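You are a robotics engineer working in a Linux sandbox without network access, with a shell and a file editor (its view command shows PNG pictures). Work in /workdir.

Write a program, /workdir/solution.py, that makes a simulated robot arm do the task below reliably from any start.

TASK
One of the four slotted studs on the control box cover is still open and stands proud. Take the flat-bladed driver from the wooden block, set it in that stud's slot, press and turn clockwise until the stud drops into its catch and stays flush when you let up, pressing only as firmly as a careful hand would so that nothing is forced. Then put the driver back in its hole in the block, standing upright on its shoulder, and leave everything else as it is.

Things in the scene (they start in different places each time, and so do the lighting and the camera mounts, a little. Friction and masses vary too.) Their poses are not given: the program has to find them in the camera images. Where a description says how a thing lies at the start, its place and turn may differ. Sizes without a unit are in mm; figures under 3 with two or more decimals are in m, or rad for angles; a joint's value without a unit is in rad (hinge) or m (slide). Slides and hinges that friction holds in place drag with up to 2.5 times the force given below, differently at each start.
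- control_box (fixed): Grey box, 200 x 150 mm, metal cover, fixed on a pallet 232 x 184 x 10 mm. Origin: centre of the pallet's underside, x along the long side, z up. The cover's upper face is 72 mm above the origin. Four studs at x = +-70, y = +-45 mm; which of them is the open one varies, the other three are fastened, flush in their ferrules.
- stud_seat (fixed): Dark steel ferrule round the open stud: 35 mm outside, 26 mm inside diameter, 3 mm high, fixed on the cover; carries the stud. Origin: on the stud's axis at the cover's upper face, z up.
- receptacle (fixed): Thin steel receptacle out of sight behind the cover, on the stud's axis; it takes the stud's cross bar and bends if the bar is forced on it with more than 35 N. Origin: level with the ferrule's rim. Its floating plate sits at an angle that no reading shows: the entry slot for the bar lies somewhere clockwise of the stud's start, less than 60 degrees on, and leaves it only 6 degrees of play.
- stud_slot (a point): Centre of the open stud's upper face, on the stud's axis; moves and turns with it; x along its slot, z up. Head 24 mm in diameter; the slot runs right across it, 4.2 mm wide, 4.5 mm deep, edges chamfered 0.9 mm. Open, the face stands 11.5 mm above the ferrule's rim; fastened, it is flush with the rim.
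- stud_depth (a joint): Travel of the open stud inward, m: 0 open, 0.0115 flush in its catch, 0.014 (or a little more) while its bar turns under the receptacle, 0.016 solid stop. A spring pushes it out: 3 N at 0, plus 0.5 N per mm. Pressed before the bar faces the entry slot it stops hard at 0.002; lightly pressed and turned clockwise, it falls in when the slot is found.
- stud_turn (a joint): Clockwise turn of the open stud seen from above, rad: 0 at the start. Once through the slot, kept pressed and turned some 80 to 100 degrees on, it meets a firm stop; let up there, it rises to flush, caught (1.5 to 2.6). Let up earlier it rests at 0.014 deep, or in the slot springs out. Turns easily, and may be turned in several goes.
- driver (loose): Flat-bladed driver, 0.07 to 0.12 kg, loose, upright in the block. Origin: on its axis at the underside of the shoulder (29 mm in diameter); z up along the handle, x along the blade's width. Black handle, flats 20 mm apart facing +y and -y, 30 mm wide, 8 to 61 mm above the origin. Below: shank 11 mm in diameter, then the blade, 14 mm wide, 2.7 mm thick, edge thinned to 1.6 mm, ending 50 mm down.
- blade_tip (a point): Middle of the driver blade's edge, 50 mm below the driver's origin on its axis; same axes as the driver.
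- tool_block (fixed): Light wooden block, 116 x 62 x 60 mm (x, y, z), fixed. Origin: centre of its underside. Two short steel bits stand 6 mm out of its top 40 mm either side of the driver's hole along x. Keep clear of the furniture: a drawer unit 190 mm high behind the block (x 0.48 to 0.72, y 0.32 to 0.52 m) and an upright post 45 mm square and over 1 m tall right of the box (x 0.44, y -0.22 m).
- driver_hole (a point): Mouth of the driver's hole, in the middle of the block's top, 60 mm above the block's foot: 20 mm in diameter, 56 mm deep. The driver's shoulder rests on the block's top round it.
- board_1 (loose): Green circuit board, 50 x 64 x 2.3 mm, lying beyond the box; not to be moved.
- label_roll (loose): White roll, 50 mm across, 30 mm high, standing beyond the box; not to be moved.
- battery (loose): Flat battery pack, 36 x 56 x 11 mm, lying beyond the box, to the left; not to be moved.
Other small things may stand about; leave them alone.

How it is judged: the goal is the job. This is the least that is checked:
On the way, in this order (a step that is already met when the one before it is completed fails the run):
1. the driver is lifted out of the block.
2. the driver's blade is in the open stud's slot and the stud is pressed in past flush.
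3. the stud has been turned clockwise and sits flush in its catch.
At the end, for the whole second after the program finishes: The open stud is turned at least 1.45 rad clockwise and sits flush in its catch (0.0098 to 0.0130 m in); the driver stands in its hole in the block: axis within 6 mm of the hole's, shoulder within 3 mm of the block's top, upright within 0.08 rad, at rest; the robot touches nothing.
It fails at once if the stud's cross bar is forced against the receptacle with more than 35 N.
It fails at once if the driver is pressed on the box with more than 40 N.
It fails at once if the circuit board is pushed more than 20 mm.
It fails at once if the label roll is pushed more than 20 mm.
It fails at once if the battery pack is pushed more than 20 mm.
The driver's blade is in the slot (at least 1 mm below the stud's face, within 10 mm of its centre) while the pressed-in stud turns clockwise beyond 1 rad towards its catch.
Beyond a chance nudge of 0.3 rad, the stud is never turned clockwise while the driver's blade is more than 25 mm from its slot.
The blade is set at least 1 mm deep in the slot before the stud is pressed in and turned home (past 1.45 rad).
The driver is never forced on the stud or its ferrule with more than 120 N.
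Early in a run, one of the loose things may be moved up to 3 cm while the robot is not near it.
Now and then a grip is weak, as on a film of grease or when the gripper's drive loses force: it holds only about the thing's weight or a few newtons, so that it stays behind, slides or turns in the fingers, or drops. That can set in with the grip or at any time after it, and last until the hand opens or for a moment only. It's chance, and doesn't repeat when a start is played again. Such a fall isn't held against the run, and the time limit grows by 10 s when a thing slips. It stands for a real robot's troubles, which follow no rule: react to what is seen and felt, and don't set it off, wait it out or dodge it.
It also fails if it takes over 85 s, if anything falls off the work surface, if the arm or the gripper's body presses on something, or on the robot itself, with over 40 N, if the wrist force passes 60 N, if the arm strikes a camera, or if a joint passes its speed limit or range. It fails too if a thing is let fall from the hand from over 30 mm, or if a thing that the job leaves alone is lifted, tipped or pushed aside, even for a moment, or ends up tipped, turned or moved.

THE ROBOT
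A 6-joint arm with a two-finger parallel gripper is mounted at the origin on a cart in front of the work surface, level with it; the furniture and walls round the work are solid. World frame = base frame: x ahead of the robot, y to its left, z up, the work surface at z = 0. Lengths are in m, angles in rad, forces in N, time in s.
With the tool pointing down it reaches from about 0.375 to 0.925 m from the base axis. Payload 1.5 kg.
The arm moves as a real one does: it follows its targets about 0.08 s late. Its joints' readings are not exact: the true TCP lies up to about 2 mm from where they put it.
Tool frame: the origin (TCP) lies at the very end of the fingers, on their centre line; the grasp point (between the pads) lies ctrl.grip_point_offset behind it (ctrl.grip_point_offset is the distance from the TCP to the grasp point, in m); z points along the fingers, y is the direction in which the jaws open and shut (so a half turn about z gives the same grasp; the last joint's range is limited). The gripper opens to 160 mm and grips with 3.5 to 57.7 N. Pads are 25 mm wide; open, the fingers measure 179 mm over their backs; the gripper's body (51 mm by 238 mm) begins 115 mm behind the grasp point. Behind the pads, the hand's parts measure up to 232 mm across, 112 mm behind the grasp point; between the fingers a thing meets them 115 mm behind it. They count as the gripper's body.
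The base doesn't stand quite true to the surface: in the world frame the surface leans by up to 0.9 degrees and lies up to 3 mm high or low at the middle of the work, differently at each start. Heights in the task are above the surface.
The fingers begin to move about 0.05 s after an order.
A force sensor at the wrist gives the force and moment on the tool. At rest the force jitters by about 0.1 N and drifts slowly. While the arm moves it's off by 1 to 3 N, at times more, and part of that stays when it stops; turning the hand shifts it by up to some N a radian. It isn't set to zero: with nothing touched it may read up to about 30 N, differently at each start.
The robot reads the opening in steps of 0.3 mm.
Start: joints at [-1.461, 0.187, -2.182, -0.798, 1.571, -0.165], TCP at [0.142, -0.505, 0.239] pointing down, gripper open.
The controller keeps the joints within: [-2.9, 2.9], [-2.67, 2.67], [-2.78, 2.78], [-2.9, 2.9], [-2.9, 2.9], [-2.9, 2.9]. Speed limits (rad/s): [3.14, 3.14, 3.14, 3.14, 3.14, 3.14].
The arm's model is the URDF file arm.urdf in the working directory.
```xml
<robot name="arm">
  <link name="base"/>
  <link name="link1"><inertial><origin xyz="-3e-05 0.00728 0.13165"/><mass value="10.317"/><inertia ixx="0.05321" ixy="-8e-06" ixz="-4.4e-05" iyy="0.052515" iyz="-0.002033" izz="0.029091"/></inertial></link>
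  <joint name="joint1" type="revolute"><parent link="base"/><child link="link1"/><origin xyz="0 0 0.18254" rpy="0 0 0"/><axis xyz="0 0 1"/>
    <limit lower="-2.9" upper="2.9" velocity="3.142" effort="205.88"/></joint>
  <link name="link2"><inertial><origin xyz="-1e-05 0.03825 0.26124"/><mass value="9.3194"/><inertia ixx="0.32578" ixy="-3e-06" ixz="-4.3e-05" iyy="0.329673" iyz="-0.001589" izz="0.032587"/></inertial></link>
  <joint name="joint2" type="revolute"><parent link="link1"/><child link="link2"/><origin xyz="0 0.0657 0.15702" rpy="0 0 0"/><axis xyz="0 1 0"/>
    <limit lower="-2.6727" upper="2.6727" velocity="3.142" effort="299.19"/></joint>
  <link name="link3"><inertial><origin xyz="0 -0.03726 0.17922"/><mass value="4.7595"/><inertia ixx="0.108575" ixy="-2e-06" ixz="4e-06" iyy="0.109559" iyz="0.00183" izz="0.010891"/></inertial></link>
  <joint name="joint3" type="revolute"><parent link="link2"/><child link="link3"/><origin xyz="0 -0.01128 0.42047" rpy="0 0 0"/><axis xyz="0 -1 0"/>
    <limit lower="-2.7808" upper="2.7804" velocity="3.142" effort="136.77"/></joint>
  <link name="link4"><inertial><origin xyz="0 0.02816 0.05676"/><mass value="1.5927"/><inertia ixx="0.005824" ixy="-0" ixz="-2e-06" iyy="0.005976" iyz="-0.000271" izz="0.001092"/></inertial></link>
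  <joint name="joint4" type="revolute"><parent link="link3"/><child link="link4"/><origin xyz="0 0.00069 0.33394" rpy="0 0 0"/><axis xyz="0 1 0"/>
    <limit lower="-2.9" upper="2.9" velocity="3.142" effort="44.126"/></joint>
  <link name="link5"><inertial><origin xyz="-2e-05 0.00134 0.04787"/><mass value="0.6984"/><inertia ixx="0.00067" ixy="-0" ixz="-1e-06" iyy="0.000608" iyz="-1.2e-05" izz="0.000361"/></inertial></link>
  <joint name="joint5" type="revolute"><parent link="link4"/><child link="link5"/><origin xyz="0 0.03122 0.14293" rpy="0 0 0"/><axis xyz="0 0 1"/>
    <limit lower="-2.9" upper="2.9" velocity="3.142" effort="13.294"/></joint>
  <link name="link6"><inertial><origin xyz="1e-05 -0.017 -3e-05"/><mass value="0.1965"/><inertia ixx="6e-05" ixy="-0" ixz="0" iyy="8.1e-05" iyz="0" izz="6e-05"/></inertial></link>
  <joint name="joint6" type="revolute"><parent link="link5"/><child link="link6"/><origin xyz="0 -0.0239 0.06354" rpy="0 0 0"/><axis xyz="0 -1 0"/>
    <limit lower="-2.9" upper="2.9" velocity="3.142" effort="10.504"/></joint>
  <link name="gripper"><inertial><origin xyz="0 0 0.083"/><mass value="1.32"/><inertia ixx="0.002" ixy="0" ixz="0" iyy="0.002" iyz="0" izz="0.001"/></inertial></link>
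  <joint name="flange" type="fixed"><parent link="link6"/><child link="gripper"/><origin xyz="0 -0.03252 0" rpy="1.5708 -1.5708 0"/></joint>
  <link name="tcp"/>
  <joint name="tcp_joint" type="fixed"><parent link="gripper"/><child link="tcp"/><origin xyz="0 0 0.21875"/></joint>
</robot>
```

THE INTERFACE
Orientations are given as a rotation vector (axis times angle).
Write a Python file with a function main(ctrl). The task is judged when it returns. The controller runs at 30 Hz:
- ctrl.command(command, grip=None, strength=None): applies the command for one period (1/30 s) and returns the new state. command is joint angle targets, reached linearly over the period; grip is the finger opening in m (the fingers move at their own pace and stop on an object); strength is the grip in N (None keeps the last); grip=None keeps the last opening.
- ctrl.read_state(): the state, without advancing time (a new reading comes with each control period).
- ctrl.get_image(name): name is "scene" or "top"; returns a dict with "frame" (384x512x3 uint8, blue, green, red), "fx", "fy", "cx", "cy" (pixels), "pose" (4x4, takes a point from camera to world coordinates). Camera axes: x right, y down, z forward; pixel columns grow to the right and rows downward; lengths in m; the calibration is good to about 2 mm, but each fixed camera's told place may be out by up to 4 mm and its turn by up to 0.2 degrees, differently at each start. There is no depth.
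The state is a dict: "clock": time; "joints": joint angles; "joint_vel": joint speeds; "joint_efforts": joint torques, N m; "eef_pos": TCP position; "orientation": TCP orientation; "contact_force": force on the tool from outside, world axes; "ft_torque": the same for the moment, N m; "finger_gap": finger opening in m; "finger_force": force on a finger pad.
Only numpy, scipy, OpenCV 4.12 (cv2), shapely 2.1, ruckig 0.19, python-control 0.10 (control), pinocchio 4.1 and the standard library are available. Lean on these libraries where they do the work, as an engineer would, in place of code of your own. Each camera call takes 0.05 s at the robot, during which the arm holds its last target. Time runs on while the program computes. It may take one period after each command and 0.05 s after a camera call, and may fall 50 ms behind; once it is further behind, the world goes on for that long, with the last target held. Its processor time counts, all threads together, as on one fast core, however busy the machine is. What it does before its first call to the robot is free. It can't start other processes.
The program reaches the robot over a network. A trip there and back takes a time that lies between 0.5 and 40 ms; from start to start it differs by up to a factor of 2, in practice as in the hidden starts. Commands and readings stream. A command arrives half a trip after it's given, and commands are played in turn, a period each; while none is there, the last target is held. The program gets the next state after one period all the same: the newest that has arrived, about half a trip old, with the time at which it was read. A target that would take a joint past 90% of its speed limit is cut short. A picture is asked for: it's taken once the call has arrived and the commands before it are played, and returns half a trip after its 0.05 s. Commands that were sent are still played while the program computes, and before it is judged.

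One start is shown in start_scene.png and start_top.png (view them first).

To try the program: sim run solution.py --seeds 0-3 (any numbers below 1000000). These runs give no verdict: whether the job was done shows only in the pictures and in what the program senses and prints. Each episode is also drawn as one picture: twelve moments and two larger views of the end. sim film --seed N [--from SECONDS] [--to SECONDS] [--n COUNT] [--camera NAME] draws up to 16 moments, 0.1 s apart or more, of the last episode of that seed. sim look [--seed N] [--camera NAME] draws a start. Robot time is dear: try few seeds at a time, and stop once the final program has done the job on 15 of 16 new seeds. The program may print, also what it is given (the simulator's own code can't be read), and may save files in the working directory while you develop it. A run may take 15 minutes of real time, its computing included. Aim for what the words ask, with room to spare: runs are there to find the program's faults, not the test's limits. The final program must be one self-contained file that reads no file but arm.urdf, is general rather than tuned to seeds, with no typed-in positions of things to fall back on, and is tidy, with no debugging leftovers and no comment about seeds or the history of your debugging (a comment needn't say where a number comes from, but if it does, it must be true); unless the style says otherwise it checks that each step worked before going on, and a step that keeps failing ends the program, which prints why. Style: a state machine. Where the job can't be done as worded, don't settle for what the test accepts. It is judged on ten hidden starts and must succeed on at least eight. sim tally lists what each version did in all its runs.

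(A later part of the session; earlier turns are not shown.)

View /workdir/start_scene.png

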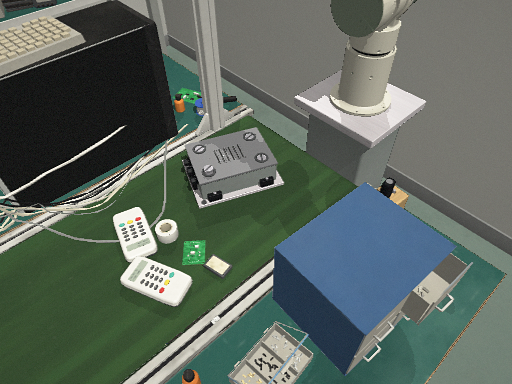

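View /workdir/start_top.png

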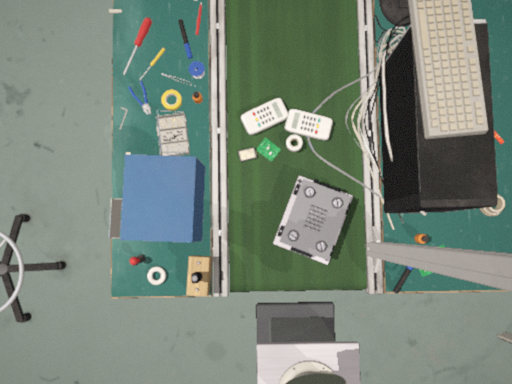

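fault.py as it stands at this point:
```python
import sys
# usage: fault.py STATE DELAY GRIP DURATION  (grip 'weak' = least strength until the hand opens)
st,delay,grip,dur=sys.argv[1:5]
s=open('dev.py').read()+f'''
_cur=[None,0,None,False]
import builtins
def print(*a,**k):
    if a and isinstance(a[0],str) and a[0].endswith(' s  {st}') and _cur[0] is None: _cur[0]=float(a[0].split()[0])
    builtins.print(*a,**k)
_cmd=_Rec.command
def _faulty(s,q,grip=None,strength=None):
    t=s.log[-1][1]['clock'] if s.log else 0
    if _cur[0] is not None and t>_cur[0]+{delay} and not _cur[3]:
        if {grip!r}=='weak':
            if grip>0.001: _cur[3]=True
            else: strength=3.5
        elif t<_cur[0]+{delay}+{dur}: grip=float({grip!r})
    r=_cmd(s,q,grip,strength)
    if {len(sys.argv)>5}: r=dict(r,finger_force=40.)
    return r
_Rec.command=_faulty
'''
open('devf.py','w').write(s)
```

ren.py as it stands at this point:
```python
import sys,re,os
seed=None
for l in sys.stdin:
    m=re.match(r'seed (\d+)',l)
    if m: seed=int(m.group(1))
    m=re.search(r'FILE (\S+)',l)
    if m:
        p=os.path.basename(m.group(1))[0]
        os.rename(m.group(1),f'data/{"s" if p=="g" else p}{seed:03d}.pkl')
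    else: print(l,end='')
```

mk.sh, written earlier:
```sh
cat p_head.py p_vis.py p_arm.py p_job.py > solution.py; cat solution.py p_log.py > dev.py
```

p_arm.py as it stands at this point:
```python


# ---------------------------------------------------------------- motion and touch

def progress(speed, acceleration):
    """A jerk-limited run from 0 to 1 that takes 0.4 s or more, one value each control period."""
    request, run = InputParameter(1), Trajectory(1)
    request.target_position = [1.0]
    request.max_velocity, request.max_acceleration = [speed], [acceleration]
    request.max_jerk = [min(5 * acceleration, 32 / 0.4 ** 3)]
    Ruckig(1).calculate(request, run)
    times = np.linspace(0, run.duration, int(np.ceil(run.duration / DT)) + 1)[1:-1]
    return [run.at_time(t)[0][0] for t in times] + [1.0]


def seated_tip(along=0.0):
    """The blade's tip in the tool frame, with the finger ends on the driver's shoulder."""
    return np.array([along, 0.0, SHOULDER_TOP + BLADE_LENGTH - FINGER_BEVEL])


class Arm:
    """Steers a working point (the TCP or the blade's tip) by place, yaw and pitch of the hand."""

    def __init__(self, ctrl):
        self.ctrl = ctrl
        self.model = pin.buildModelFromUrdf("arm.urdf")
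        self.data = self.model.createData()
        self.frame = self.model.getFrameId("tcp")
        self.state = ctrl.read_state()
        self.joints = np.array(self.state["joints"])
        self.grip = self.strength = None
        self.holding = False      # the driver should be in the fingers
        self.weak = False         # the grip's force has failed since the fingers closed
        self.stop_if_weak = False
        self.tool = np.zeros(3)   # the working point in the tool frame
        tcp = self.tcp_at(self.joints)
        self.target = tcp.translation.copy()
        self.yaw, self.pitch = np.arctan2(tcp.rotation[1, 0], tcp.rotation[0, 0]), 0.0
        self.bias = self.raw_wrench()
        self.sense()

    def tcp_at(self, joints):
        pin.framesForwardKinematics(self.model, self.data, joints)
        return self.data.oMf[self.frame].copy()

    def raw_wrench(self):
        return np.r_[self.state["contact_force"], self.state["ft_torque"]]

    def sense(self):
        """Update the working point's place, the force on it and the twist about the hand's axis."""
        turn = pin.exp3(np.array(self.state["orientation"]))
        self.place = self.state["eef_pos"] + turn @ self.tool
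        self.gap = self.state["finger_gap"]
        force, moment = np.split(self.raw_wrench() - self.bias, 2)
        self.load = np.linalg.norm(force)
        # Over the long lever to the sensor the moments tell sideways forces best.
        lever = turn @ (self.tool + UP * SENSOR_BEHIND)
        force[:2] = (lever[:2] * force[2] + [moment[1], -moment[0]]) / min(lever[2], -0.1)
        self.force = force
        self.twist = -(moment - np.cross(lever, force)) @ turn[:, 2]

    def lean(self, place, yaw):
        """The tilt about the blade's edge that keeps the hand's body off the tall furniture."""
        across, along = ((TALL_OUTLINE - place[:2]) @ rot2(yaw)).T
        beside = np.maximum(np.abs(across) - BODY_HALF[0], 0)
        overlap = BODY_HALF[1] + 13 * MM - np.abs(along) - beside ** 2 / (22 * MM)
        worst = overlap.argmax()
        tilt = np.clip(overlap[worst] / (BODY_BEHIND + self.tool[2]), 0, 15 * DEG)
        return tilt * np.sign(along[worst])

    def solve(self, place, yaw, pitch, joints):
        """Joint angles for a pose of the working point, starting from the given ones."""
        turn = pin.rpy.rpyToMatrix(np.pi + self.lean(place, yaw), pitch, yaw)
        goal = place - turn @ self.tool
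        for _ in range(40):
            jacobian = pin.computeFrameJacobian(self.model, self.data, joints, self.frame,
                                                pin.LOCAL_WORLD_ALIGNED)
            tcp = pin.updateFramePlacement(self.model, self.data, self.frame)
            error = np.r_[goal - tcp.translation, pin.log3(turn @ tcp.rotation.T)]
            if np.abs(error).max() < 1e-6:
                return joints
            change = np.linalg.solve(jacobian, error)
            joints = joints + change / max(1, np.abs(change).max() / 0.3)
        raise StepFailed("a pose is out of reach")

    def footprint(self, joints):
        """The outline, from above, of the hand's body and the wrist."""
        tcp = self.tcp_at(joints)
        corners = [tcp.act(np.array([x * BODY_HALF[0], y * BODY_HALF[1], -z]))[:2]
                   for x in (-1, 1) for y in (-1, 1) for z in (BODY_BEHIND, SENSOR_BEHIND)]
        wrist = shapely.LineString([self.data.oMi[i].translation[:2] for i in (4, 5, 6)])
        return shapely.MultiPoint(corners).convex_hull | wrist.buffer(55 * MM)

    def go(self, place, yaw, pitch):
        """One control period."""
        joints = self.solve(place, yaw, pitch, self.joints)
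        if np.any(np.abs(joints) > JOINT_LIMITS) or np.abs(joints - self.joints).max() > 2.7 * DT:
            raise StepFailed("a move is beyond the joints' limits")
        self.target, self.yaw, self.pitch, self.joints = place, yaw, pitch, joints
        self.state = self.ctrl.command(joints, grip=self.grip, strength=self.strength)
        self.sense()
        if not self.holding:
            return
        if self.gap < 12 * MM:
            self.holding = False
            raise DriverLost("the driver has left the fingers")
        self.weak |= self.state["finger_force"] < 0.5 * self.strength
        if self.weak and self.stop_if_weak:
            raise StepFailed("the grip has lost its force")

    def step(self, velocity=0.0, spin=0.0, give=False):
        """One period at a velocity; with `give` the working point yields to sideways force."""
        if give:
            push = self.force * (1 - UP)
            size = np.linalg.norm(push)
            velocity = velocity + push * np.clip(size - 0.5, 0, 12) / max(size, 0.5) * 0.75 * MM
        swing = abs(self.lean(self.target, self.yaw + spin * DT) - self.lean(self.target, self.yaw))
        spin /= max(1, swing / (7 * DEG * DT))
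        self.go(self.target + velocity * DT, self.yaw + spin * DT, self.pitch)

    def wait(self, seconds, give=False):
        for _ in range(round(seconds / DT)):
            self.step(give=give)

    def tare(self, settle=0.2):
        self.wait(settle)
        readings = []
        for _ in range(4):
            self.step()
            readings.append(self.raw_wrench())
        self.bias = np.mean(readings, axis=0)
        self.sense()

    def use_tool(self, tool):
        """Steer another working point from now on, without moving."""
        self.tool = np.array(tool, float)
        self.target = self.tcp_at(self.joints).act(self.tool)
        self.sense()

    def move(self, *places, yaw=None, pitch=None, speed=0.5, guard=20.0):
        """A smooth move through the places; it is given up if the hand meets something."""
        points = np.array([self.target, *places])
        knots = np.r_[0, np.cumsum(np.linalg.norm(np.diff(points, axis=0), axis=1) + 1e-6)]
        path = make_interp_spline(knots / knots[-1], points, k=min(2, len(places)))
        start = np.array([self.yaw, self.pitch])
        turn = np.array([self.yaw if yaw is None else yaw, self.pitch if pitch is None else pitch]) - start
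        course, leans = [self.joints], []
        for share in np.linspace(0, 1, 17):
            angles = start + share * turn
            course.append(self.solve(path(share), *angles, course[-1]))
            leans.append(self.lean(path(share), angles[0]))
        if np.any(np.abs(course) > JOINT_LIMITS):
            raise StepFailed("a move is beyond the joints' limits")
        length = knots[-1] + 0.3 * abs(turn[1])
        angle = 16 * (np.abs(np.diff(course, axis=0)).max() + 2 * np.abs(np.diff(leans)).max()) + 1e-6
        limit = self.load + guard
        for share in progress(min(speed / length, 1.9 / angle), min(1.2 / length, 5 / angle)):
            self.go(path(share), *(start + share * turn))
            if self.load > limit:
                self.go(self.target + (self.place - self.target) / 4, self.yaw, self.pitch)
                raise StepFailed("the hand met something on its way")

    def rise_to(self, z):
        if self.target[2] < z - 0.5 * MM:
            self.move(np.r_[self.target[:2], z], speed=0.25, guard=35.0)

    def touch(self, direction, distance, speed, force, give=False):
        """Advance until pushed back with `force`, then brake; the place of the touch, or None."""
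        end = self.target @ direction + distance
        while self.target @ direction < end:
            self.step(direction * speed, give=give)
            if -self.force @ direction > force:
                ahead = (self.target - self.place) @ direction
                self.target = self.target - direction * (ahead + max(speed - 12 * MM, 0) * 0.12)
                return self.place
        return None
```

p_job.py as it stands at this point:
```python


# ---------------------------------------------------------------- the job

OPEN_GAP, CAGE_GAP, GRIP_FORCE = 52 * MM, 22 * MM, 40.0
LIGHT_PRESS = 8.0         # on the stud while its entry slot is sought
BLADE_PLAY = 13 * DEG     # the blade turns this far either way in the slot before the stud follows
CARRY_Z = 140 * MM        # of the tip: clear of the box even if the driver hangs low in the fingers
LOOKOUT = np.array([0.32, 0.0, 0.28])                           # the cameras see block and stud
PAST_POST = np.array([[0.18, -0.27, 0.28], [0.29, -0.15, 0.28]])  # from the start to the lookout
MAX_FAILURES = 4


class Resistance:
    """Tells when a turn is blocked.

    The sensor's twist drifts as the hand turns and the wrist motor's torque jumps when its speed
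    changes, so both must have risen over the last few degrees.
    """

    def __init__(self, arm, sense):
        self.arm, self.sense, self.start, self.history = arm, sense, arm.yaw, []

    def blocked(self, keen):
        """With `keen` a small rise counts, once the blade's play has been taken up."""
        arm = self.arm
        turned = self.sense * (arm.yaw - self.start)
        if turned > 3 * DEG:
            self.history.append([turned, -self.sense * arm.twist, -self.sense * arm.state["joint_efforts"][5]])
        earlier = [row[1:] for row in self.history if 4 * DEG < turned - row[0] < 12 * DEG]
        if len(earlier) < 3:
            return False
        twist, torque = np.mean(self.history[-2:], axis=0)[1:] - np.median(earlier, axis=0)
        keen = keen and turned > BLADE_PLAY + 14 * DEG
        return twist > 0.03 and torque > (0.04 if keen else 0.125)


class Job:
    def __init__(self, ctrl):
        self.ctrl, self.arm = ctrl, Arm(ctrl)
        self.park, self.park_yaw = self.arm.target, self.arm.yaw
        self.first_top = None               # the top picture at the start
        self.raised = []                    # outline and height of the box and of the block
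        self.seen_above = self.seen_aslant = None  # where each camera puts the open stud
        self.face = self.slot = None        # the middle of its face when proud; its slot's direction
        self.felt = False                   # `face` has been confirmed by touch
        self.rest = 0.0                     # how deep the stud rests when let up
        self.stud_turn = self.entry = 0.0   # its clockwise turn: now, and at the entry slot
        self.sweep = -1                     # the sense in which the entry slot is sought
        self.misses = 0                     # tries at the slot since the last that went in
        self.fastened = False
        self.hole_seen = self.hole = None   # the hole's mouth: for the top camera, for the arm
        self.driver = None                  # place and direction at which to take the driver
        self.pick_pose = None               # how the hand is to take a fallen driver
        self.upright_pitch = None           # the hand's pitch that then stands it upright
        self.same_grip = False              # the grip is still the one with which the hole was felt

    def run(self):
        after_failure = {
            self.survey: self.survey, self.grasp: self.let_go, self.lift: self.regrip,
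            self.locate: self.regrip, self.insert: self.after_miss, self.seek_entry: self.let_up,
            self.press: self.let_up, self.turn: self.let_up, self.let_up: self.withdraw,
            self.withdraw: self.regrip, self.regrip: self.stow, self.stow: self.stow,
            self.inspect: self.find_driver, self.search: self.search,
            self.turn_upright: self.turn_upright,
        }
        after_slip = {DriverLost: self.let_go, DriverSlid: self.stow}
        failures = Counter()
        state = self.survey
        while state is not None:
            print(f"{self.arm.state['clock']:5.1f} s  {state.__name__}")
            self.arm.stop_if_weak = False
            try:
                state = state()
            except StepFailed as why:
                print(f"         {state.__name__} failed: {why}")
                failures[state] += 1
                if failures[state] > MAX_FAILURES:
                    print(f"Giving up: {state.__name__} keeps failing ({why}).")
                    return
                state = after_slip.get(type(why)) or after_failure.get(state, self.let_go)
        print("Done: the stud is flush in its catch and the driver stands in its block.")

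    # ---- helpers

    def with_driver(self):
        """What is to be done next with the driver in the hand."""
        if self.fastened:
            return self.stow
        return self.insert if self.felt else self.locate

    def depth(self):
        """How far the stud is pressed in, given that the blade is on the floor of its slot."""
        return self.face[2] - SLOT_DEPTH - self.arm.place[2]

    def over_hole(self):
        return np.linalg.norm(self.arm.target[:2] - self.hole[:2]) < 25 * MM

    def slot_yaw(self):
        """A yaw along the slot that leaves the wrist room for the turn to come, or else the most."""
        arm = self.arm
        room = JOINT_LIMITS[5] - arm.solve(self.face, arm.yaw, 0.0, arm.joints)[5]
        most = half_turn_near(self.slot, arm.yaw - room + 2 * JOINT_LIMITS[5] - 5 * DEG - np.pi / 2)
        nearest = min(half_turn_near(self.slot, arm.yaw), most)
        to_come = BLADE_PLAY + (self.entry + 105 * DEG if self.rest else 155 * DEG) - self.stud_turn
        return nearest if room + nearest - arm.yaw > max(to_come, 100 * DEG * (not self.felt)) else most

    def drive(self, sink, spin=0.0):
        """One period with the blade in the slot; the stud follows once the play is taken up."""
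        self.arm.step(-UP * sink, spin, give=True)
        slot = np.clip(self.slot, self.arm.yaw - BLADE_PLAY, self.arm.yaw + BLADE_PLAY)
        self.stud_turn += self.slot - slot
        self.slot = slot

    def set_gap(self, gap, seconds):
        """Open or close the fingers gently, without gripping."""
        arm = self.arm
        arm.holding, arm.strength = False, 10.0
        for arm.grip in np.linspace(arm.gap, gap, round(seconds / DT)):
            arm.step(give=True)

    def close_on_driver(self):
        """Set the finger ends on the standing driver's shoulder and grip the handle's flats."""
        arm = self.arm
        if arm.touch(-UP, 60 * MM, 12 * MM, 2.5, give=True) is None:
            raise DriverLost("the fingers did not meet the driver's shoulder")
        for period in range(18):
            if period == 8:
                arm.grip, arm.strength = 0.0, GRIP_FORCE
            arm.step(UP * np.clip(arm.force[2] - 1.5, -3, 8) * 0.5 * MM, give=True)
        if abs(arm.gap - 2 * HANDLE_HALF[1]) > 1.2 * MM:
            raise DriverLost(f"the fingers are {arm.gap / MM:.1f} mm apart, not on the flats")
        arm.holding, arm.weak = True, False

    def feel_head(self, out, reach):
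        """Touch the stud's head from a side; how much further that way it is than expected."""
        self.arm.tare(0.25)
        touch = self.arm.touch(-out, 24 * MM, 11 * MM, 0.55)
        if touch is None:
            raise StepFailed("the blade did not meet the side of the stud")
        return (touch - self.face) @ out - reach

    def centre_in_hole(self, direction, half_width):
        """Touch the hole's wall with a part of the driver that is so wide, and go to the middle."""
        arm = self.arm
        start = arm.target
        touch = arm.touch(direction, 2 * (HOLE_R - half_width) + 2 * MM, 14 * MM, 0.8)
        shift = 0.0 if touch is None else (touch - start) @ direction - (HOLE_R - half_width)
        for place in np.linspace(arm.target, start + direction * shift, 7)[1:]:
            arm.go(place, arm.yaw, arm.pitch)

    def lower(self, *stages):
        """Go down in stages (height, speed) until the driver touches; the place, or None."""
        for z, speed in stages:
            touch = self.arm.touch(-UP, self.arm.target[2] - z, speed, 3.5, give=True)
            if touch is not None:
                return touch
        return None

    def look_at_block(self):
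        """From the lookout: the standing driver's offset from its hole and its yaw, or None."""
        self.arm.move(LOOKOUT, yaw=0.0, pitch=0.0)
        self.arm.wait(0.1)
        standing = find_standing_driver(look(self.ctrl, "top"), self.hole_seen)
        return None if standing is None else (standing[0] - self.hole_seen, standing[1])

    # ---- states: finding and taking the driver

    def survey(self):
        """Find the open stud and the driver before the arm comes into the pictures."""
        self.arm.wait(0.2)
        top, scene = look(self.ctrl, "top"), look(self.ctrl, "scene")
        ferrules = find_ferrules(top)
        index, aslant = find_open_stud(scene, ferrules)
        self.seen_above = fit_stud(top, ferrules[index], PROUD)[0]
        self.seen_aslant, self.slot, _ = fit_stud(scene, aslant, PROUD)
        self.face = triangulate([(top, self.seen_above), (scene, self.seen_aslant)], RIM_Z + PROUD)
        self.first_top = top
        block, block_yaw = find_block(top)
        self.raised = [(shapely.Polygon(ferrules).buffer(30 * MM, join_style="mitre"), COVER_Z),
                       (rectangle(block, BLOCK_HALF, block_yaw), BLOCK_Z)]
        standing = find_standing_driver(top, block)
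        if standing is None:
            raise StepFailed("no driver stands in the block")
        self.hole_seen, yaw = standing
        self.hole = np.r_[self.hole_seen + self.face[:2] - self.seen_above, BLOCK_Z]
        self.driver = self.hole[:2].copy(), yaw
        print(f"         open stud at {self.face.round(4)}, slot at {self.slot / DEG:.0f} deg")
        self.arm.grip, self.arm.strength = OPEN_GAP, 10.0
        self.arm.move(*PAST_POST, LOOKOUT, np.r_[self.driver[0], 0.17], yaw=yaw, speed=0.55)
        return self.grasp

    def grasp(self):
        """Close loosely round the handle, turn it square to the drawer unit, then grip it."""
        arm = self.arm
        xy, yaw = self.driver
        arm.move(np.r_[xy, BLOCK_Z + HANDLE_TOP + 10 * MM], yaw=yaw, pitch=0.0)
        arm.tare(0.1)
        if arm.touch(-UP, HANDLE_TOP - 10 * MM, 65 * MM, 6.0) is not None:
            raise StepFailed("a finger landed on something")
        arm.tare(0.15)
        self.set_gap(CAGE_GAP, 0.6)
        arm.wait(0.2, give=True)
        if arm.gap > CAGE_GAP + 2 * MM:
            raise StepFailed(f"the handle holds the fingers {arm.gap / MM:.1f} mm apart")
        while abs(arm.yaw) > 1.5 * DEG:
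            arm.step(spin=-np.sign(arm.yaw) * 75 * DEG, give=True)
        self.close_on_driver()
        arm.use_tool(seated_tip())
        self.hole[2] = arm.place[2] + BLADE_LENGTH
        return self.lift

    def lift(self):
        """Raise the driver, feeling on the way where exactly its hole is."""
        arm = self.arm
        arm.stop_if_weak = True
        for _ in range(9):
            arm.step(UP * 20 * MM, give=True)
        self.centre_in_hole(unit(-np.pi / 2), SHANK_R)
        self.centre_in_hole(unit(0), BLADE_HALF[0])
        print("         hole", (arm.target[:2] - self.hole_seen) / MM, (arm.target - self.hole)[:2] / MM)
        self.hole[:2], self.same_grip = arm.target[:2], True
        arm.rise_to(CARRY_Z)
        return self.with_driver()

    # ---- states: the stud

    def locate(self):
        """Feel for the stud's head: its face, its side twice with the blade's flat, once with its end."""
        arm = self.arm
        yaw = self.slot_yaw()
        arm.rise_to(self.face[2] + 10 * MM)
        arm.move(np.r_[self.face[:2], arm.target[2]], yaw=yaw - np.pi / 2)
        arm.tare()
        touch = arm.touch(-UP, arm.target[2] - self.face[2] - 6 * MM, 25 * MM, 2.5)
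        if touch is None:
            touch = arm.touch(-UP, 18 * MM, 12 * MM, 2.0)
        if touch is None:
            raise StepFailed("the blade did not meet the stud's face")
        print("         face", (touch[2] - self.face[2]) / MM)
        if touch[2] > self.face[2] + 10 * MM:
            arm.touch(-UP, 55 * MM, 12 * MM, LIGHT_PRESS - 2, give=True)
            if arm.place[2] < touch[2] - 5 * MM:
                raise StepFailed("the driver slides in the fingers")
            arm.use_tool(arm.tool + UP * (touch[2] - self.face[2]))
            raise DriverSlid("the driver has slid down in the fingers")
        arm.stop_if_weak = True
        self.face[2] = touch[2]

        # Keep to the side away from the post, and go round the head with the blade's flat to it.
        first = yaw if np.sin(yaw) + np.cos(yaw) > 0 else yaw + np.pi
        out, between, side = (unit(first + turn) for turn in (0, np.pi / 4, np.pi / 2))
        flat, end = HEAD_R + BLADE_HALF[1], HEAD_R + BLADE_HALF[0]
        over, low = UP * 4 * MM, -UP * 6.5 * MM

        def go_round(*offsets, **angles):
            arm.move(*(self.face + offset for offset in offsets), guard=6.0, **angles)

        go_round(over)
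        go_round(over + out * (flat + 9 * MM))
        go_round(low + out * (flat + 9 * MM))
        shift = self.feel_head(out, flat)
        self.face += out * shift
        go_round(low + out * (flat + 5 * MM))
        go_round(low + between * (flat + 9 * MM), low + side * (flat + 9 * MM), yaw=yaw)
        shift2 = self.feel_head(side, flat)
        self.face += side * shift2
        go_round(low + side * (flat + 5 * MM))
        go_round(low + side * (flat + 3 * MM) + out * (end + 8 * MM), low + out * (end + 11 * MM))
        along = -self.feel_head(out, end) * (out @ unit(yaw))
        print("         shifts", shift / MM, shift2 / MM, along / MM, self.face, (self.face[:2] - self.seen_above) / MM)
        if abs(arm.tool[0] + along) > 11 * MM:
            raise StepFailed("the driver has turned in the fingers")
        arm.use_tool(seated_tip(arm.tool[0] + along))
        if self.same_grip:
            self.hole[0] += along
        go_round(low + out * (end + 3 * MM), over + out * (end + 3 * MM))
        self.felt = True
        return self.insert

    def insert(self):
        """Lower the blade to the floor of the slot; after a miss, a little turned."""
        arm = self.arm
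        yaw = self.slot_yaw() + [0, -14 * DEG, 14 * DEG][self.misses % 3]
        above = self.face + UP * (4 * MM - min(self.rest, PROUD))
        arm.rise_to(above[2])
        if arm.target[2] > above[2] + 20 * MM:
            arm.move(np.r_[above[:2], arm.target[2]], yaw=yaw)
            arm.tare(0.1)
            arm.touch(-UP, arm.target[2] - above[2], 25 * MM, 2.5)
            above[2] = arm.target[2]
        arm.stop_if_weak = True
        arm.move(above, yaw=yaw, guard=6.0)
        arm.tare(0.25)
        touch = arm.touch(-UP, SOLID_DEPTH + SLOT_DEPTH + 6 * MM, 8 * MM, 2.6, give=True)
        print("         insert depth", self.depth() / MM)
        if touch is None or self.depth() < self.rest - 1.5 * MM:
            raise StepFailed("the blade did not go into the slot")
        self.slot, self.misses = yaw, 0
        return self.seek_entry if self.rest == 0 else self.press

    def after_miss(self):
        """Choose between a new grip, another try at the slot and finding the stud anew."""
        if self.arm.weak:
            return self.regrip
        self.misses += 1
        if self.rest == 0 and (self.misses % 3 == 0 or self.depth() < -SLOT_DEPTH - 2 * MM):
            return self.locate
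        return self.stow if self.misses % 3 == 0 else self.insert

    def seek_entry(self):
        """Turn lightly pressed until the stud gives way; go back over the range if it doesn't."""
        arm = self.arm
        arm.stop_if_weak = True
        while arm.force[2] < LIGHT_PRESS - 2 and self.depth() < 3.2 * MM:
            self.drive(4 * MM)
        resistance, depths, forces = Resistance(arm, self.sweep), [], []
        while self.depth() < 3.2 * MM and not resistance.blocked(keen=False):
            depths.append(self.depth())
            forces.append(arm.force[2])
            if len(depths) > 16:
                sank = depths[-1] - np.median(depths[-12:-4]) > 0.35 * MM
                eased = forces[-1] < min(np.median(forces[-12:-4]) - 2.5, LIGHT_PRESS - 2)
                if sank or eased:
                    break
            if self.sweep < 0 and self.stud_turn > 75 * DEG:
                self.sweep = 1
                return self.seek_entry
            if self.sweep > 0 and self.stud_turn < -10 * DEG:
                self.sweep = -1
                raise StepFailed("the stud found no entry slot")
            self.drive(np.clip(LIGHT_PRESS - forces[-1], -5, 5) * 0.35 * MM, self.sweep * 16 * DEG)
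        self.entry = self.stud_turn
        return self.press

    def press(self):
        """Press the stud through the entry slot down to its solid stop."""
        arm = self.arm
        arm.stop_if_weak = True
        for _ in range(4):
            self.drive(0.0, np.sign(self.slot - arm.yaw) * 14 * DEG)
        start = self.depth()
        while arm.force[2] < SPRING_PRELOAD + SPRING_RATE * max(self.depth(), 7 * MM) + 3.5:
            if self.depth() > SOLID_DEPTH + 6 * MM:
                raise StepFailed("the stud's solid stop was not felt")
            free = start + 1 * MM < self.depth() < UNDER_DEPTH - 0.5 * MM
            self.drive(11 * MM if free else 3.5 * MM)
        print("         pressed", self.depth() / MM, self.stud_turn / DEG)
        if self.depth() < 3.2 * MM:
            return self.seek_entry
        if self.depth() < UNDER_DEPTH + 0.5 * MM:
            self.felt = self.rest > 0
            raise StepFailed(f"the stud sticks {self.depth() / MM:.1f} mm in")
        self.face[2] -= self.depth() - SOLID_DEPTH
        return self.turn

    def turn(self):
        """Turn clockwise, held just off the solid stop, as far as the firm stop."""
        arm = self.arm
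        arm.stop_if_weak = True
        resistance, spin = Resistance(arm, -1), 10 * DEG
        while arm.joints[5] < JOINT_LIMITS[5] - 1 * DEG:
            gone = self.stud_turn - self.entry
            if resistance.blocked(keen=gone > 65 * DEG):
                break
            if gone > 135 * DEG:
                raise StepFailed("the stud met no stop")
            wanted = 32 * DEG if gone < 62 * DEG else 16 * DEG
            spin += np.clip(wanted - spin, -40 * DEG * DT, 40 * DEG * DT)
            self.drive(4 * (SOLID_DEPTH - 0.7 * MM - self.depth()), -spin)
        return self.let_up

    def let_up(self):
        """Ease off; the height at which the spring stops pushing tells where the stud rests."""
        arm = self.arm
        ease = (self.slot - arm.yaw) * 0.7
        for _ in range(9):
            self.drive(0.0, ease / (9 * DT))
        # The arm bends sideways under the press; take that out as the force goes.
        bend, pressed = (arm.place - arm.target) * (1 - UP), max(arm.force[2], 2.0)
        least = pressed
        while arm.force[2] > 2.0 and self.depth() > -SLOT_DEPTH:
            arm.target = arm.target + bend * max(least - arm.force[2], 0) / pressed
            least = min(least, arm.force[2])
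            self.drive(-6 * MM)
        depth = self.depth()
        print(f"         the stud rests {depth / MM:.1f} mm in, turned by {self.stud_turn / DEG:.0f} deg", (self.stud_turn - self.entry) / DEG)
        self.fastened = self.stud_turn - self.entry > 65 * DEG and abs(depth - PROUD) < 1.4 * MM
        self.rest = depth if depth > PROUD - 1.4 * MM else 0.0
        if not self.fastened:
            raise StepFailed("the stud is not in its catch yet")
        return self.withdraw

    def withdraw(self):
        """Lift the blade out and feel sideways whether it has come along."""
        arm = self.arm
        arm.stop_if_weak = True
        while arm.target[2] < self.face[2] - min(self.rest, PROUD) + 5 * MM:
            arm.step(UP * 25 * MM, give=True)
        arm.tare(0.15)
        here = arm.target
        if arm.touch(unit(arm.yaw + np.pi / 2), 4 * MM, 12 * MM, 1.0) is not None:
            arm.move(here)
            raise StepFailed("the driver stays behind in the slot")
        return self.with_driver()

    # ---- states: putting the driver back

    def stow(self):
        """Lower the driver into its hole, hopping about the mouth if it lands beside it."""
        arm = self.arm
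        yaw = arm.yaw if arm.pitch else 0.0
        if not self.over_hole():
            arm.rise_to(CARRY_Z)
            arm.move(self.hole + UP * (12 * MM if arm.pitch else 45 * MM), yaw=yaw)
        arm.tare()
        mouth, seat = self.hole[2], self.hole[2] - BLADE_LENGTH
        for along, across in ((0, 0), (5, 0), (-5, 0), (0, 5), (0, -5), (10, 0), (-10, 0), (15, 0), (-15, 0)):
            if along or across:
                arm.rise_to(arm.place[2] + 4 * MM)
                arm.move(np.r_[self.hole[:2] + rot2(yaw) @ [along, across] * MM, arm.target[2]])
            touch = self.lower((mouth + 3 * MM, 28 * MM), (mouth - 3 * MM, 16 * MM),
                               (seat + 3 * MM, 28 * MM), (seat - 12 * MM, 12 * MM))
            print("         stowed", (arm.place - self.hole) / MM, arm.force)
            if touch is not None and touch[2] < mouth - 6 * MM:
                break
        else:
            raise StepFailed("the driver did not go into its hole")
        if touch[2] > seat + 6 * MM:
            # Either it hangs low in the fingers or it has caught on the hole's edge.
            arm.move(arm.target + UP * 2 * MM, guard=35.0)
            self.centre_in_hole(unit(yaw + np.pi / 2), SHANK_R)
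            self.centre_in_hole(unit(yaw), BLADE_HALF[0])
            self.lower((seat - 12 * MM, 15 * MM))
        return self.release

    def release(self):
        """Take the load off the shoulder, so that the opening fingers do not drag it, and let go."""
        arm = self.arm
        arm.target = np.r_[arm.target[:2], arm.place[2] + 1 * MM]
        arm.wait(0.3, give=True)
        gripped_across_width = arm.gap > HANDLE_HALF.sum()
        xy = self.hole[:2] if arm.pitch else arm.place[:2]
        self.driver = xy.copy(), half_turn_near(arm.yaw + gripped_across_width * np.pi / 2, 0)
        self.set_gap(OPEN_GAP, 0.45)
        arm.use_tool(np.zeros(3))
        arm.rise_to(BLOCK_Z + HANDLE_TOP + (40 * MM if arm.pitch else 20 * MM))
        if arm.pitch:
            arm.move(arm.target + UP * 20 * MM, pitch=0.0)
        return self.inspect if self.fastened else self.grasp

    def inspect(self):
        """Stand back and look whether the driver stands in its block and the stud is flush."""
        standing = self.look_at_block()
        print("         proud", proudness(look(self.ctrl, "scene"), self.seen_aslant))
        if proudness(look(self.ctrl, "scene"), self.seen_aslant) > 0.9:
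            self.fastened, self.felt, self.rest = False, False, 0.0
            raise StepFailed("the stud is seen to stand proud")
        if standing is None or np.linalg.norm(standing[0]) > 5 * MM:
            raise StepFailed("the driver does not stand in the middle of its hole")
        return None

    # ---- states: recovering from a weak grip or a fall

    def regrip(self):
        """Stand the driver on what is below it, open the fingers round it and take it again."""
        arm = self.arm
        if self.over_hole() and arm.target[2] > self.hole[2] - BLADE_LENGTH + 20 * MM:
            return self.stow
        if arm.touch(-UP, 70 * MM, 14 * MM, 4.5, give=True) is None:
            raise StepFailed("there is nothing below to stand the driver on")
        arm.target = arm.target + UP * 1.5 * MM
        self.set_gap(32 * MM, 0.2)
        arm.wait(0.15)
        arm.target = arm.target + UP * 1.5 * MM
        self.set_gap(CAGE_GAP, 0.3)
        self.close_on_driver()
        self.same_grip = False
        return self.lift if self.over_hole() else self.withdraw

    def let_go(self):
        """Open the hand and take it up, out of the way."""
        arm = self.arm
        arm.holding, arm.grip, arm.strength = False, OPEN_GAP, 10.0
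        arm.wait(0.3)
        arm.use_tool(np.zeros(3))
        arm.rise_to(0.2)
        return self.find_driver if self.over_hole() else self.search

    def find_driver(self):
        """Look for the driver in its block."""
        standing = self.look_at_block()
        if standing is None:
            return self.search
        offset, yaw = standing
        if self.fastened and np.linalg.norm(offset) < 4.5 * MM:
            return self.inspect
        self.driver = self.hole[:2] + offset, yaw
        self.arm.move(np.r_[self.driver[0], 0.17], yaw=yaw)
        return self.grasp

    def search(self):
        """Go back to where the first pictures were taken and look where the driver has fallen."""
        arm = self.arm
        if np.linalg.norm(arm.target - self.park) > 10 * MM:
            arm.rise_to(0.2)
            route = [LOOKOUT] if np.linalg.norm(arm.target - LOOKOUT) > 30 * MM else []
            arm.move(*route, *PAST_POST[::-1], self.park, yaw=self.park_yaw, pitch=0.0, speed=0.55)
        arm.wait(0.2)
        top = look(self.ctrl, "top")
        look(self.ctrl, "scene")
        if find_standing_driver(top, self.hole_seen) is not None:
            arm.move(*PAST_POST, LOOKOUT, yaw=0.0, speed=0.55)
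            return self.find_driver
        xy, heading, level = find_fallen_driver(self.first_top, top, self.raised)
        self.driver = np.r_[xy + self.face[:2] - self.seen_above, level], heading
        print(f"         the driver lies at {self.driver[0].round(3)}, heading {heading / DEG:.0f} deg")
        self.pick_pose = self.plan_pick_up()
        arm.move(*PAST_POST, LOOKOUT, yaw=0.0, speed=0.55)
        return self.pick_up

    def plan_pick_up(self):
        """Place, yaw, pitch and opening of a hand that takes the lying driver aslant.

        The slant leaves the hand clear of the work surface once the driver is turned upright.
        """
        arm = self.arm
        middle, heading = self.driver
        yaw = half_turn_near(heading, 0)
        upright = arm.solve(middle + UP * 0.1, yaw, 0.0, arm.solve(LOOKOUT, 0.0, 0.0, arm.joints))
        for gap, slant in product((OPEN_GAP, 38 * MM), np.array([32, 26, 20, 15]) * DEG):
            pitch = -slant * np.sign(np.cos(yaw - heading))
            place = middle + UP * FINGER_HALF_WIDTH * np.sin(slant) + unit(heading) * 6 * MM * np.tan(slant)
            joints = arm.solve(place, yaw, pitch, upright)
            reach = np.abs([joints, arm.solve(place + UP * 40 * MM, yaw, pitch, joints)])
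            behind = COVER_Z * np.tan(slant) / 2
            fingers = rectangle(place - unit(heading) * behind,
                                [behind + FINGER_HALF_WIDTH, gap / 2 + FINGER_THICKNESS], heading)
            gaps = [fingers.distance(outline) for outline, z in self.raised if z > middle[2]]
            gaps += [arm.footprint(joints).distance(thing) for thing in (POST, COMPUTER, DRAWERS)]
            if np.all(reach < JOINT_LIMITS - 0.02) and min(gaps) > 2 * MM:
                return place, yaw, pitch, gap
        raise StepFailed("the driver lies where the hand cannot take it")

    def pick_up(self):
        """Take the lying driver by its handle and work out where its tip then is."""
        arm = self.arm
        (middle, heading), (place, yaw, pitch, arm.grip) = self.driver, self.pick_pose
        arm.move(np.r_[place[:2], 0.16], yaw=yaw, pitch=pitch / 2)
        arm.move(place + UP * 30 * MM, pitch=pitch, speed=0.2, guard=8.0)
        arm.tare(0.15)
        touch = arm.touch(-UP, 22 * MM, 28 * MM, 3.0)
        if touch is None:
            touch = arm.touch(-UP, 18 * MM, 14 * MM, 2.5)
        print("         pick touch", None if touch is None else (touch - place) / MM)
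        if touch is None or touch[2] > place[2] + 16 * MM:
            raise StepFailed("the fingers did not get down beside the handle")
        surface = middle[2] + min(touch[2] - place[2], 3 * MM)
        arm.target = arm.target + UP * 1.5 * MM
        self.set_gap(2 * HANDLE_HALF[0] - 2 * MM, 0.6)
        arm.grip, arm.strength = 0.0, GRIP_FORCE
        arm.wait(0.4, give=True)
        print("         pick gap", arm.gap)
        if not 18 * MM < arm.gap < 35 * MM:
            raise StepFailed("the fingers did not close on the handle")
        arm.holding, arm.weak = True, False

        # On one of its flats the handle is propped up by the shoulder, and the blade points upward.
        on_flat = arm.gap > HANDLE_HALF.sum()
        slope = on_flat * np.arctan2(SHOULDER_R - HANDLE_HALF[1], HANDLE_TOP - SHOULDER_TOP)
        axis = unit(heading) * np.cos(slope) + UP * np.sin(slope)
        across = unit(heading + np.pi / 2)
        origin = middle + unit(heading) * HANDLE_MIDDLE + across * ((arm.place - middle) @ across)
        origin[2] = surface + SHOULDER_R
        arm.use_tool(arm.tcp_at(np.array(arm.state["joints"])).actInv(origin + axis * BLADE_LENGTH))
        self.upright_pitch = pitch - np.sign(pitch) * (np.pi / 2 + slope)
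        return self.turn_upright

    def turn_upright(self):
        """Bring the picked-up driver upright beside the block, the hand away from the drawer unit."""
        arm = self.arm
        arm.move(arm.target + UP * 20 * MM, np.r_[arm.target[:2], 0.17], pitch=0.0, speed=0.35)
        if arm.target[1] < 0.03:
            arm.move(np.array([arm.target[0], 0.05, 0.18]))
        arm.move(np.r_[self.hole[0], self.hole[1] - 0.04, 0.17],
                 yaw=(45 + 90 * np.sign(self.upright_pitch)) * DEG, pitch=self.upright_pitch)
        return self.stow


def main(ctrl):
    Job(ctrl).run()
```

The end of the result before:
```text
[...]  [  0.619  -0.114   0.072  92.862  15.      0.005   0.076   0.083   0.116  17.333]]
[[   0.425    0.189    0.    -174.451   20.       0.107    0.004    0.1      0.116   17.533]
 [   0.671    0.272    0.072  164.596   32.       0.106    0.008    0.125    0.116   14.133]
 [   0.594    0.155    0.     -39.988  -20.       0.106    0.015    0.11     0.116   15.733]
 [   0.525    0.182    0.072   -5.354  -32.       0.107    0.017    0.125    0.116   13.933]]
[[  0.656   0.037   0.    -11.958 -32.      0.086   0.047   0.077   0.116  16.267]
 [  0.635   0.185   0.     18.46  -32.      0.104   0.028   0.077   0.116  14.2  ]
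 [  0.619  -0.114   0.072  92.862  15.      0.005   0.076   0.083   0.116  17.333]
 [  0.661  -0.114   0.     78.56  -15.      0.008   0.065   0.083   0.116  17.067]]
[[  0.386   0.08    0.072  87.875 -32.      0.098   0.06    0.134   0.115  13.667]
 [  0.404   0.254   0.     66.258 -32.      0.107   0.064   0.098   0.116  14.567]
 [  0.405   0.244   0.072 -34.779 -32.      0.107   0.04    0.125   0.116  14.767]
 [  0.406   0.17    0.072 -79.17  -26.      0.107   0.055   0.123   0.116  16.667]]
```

```bash
cd /workdir; python3 - <<'E'
def sub(s,a,b):
    assert a in s,a
    return s.replace(a,b)
s=open('p_arm.py').read()
s=sub(s,"        across, along = ((TALL","        if not self.may_lean:\n            return 0.0\n        across, along = ((TALL")
s=sub(s,"        self.stop_if_weak = False\n","        self.stop_if_weak = False\n        self.may_lean = True\n")
open('p_arm.py','w').write(s)
s=open('p_job.py').read()
s=sub(s,"        middle, heading = self.driver\n        yaw = half","        arm.may_lean = False\n        middle, heading = self.driver\n        yaw = half")
s=sub(s,"            if np.all(reach <","            gaps += [arm.footprint(upright).distance(thing) for thing in (POST, COMPUTER)]\n            if np.all(reach <")
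s=sub(s,"        xy, yaw = self.driver\n","        arm.may_lean = True\n        xy, yaw = self.driver\n")
open('p_job.py','w').write(s)
s=open('fault.py').read()
s=s.replace("        elif t<","        elif {grip!r}=='grease':\n            if grip>0.001: _cur[3]=True\n            else: grip=0.0206\n        elif t<")
open('fault.py','w').write(s)
E
sh mk.sh; python3 tk2.py | grep -v '^plan' | head -12;  python3 fault.py turn 1.0 grease 0 spoof; sim run devf.py --seeds 15 | python3 ren.py;  python3 fault.py locate 6.5 grease 0 spoof; sim run devf.py --seeds 16 | python3 ren.py; python3 fault.py stow 1.3 0.04 0.3; sim run devf.py --seeds 17 | python3 ren.py
```

```text
upright [0.36 0.03 0.07] -152 a move is beyond the joints' limits
upright [0.43 0.15 0.07] -110 a move is beyond the joints' limits
upright [ 0.51 -0.1   0.07] -110 a move is beyond the joints' limits
upright [ 0.41 -0.07  0.07] -152 a move is beyond the joints' limits
upright [0.39 0.01 0.07] 154 a move is beyond the joints' limits
upright [ 0.37 -0.05  0.07] -93 a move is beyond the joints' limits
upright [0.37 0.15 0.07] -101 a move is beyond the joints' limits
Counter({'ok': 106, ('plan', 'the driver lies where the hand cannot take it'): 36, ('upright', "a move is beyond the joints' limits"): 7, ('plan', 'a pose is out of reach'): 1})
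[   0.366   -0.114    0.    -177.625  -32.       0.002    0.007    0.077    0.115   12.   ] [  0.719   0.275   0.072 178.17   32.      0.107   0.084   0.134   0.116  18.033] [ 0.543  0.086  0.041 24.655 -1.179  0.083  0.054  0.115  0.116 14.838]
[[  0.533  -0.027   0.    108.677  32.      0.002   0.039   0.098   0.116  12.867]
 [  0.696  -0.074   0.072  82.445 -26.      0.004   0.064   0.113   0.116  15.5  ]
 [  0.598  -0.086   0.     29.485 -26.      0.005   0.063   0.105   0.116  15.567]
seed 15: ran (53.16 s, 0.28 s of it while the program computed)
  peaks (forces smoothed over 0.04 s; joint_speed as a share of its limit): {'wrist_N': 14.85, 'joint_speed': 0.6}
  printed:
      0.0 s  survey
             standing 0.11702268495461118 0.30454545454545456 [-0.48537677  2.20740642]
             open stud at [ 0.4786 -0.0079  0.085 ], slot at -41 deg
      3.1 s  grasp
      7.7 s  lift
             hole [ 1.31582135 -1.98627295] [ 0.44368398 -2.99674975]
     10.3 s  locate
             face -2.6739948869859975
             shifts 1.2830224936389387 -1.8369714331544824 -2.3537235376694006 [ 0.47838591 -0.01016154  0.08228483] [ 0.62404798 -1.21641845]
     24.2 s  insert
             insert depth -0.03580070695871629
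     26.4 s  seek_entry
     29.2 s  press
             pressed 16.15367627519597 20.06666666666703
     31.3 s  turn
     35.8 s  let_up
             the stud rests 11.1 mm in, turned by 122 deg 102.04444444444474
     37.3 s  withdraw
             withdraw failed: the driver stays behind in the slot
     38.6 s  regrip
     41.2 s  withdraw
     42.2 s  stow
             stowed [  0.8631302    0.18172328 -49.99254816] [-0.58310013 -0.87770548  4.05960979]
     48.4 s  release
     49.9 s  inspect
             standing 0.1481199806243024 0.3169642857142857 [-2.07643652 -0.40868151]
             proud -0.6726227428433923
    Done: the stud is flush in its catch and the driver stands in its block.
seed 15 drawn, picture: /workdir/pics/film_40_15.png
1 run
seed 16: stopped at 85.00 s: out of time (85.0 s, 0.82 s of it while the program computed)
  peaks (forces smoothed over 0.04 s; joint_speed as a share of its limit): {'wrist_N': 16.07, 'joint_speed': 0.6}
  printed:
      0.0 s  survey
             standing 0.11481316091434379 0.3459715639810427 [1.96047945 2.03768041]
             open stud at [0.5226 0.071  0.0845], slot at -9 deg
      3.1 s  grasp
      7.5 s  lift
             hole [0.87744289 3.25767391] [0.33664489 0.92006193]
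      9.9 s  locate
             face 4.795382624887087
             locate failed: the blade did not meet the side of the stud
     20.8 s  regrip
             regrip failed: the fingers are 0.3 mm apart, not on the flats
     26.2 s  let_go
     27.4 s  search
             standing 0.9113902192668568 0.06635071090047394 [ 5.83183231 -8.19370363]
             fallen 1.137974422695892
             the driver lies at [0.437 0.16  0.   ], heading 78 deg
     32.5 s  pick_up
             pick touch [0.23383454 0.08613205 3.0783505 ]
             pick gap 0.030008
     37.7 s  turn_upright
     40.7 s  stow
             stowed [  0.99127887   0.43027638 -48.56390883] [-0.75502069 -0.6054806   4.09650896]
     44.4 s  release
     47.4 s  grasp
     53.1 s  lift
             hole [-0.96741798  2.63778329] [-1.84486087 -0.61989062]
     55.4 s  locate
             face 0.07145275967491982
             shifts 0.22644672575221172 2.8869386594742794 2.189697547048595 [0.52336327 0.07380823 0.08934672] [1.33659036 5.13217967]
     68.4 s  insert
             insert depth -0.05636910787279459
     70.5 s  seek_entry
     73.8 s  press
             pressed 16.22185909464209 26.466666666666764
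     76.0 s  turn
     80.3 s  let_up
             the stud rests 11.1 mm in, turned by 126 deg 99.37777777777856
     81.9 s  withdraw
     82.8 s  stow
seed 16 drawn, picture: /workdir/pics/film_41_16.png
1 run
seed 17: ran (50.16 s, 2.85 s of it while the program computed)
  peaks (forces smoothed over 0.04 s; joint_speed as a share of its limit): {'wrist_N': 15.02, 'joint_speed': 0.59}
  printed:
      0.0 s  survey
             standing 0.18526102896527685 0.37104072398190047 [-0.73990716  1.4860796 ]
             open stud at [0.663  0.0206 0.0857], slot at 10 deg
      3.1 s  grasp
      7.3 s  lift
             hole [ 3.16549001 -0.18433139] [0.21084046 1.01686815]
      9.7 s  locate
             face 0.709724584018398
             shifts -0.11956055733460154 0.7612376062202455 -0.46789564288586893 [0.66274127 0.02128862 0.08641759] [ 2.71061537 -0.47029275]
     23.0 s  insert
             insert depth 0.014501739746500264
     25.2 s  seek_entry
     28.2 s  press
             pressed 16.210904256247286 22.73333333333332
     30.6 s  turn
     34.9 s  let_up
             the stud rests 11.1 mm in, turned by 122 deg 99.37777777777804
     36.4 s  withdraw
     37.3 s  stow
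             stow failed: the driver has left the fingers
     39.2 s  let_go
     40.1 s  find_driver
             standing 0.9281845950558361 0.045454545454545456 [ 7.17222879 -6.73857317]
     41.5 s  search
             standing 0.9281660139741188 0.045454545454545456 [ 7.17666319 -6.74029058]
             fallen 1.0675128848809865
             the driver lies at [0.449 0.252 0.   ], heading -60 deg
             search failed: the driver lies where the hand cannot take it
     43.6 s  search
             standing 0.9270827699190112 0.05 [ 7.1817516  -6.75844393]
             fallen 1.0674096887783633
             the driver lies at [0.449 0.252 0.   ], heading -60 deg
             search failed: the driver lies where the hand cannot take it
     44.6 s  search
             standing 0.9285381498603767 0.05 [ 7.13573511 -6.76562433]
             fallen 1.070293314159569
             the driver lies at [0.449 0.252 0.   ], heading -60 deg
             search failed: the driver lies where the hand cannot take it
     45.7 s  search
             standing 0.9250702211904341 0.05454545454545454 [ 7.17403166 -6.74590647]
             fallen 1.0726563839759353
             the driver lies at [0.449 0.252 0.   ], heading -60 deg
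             search failed: the driver lies where the hand cannot take it
     46.8 s  search
             standing 0.9295848673017034 0.045454545454545456 [ 7.18620164 -6.78757476]
             fallen 1.0670799128974138
             the driver lies at [0.449 0.252 0.   ], heading -60 deg
             search failed: the driver lies where the hand cannot take it
    Giving up: search keeps failing (the driver lies where the hand cannot take it).
seed 17 drawn, picture: /workdir/pics/film_42_17.png
1 run
```

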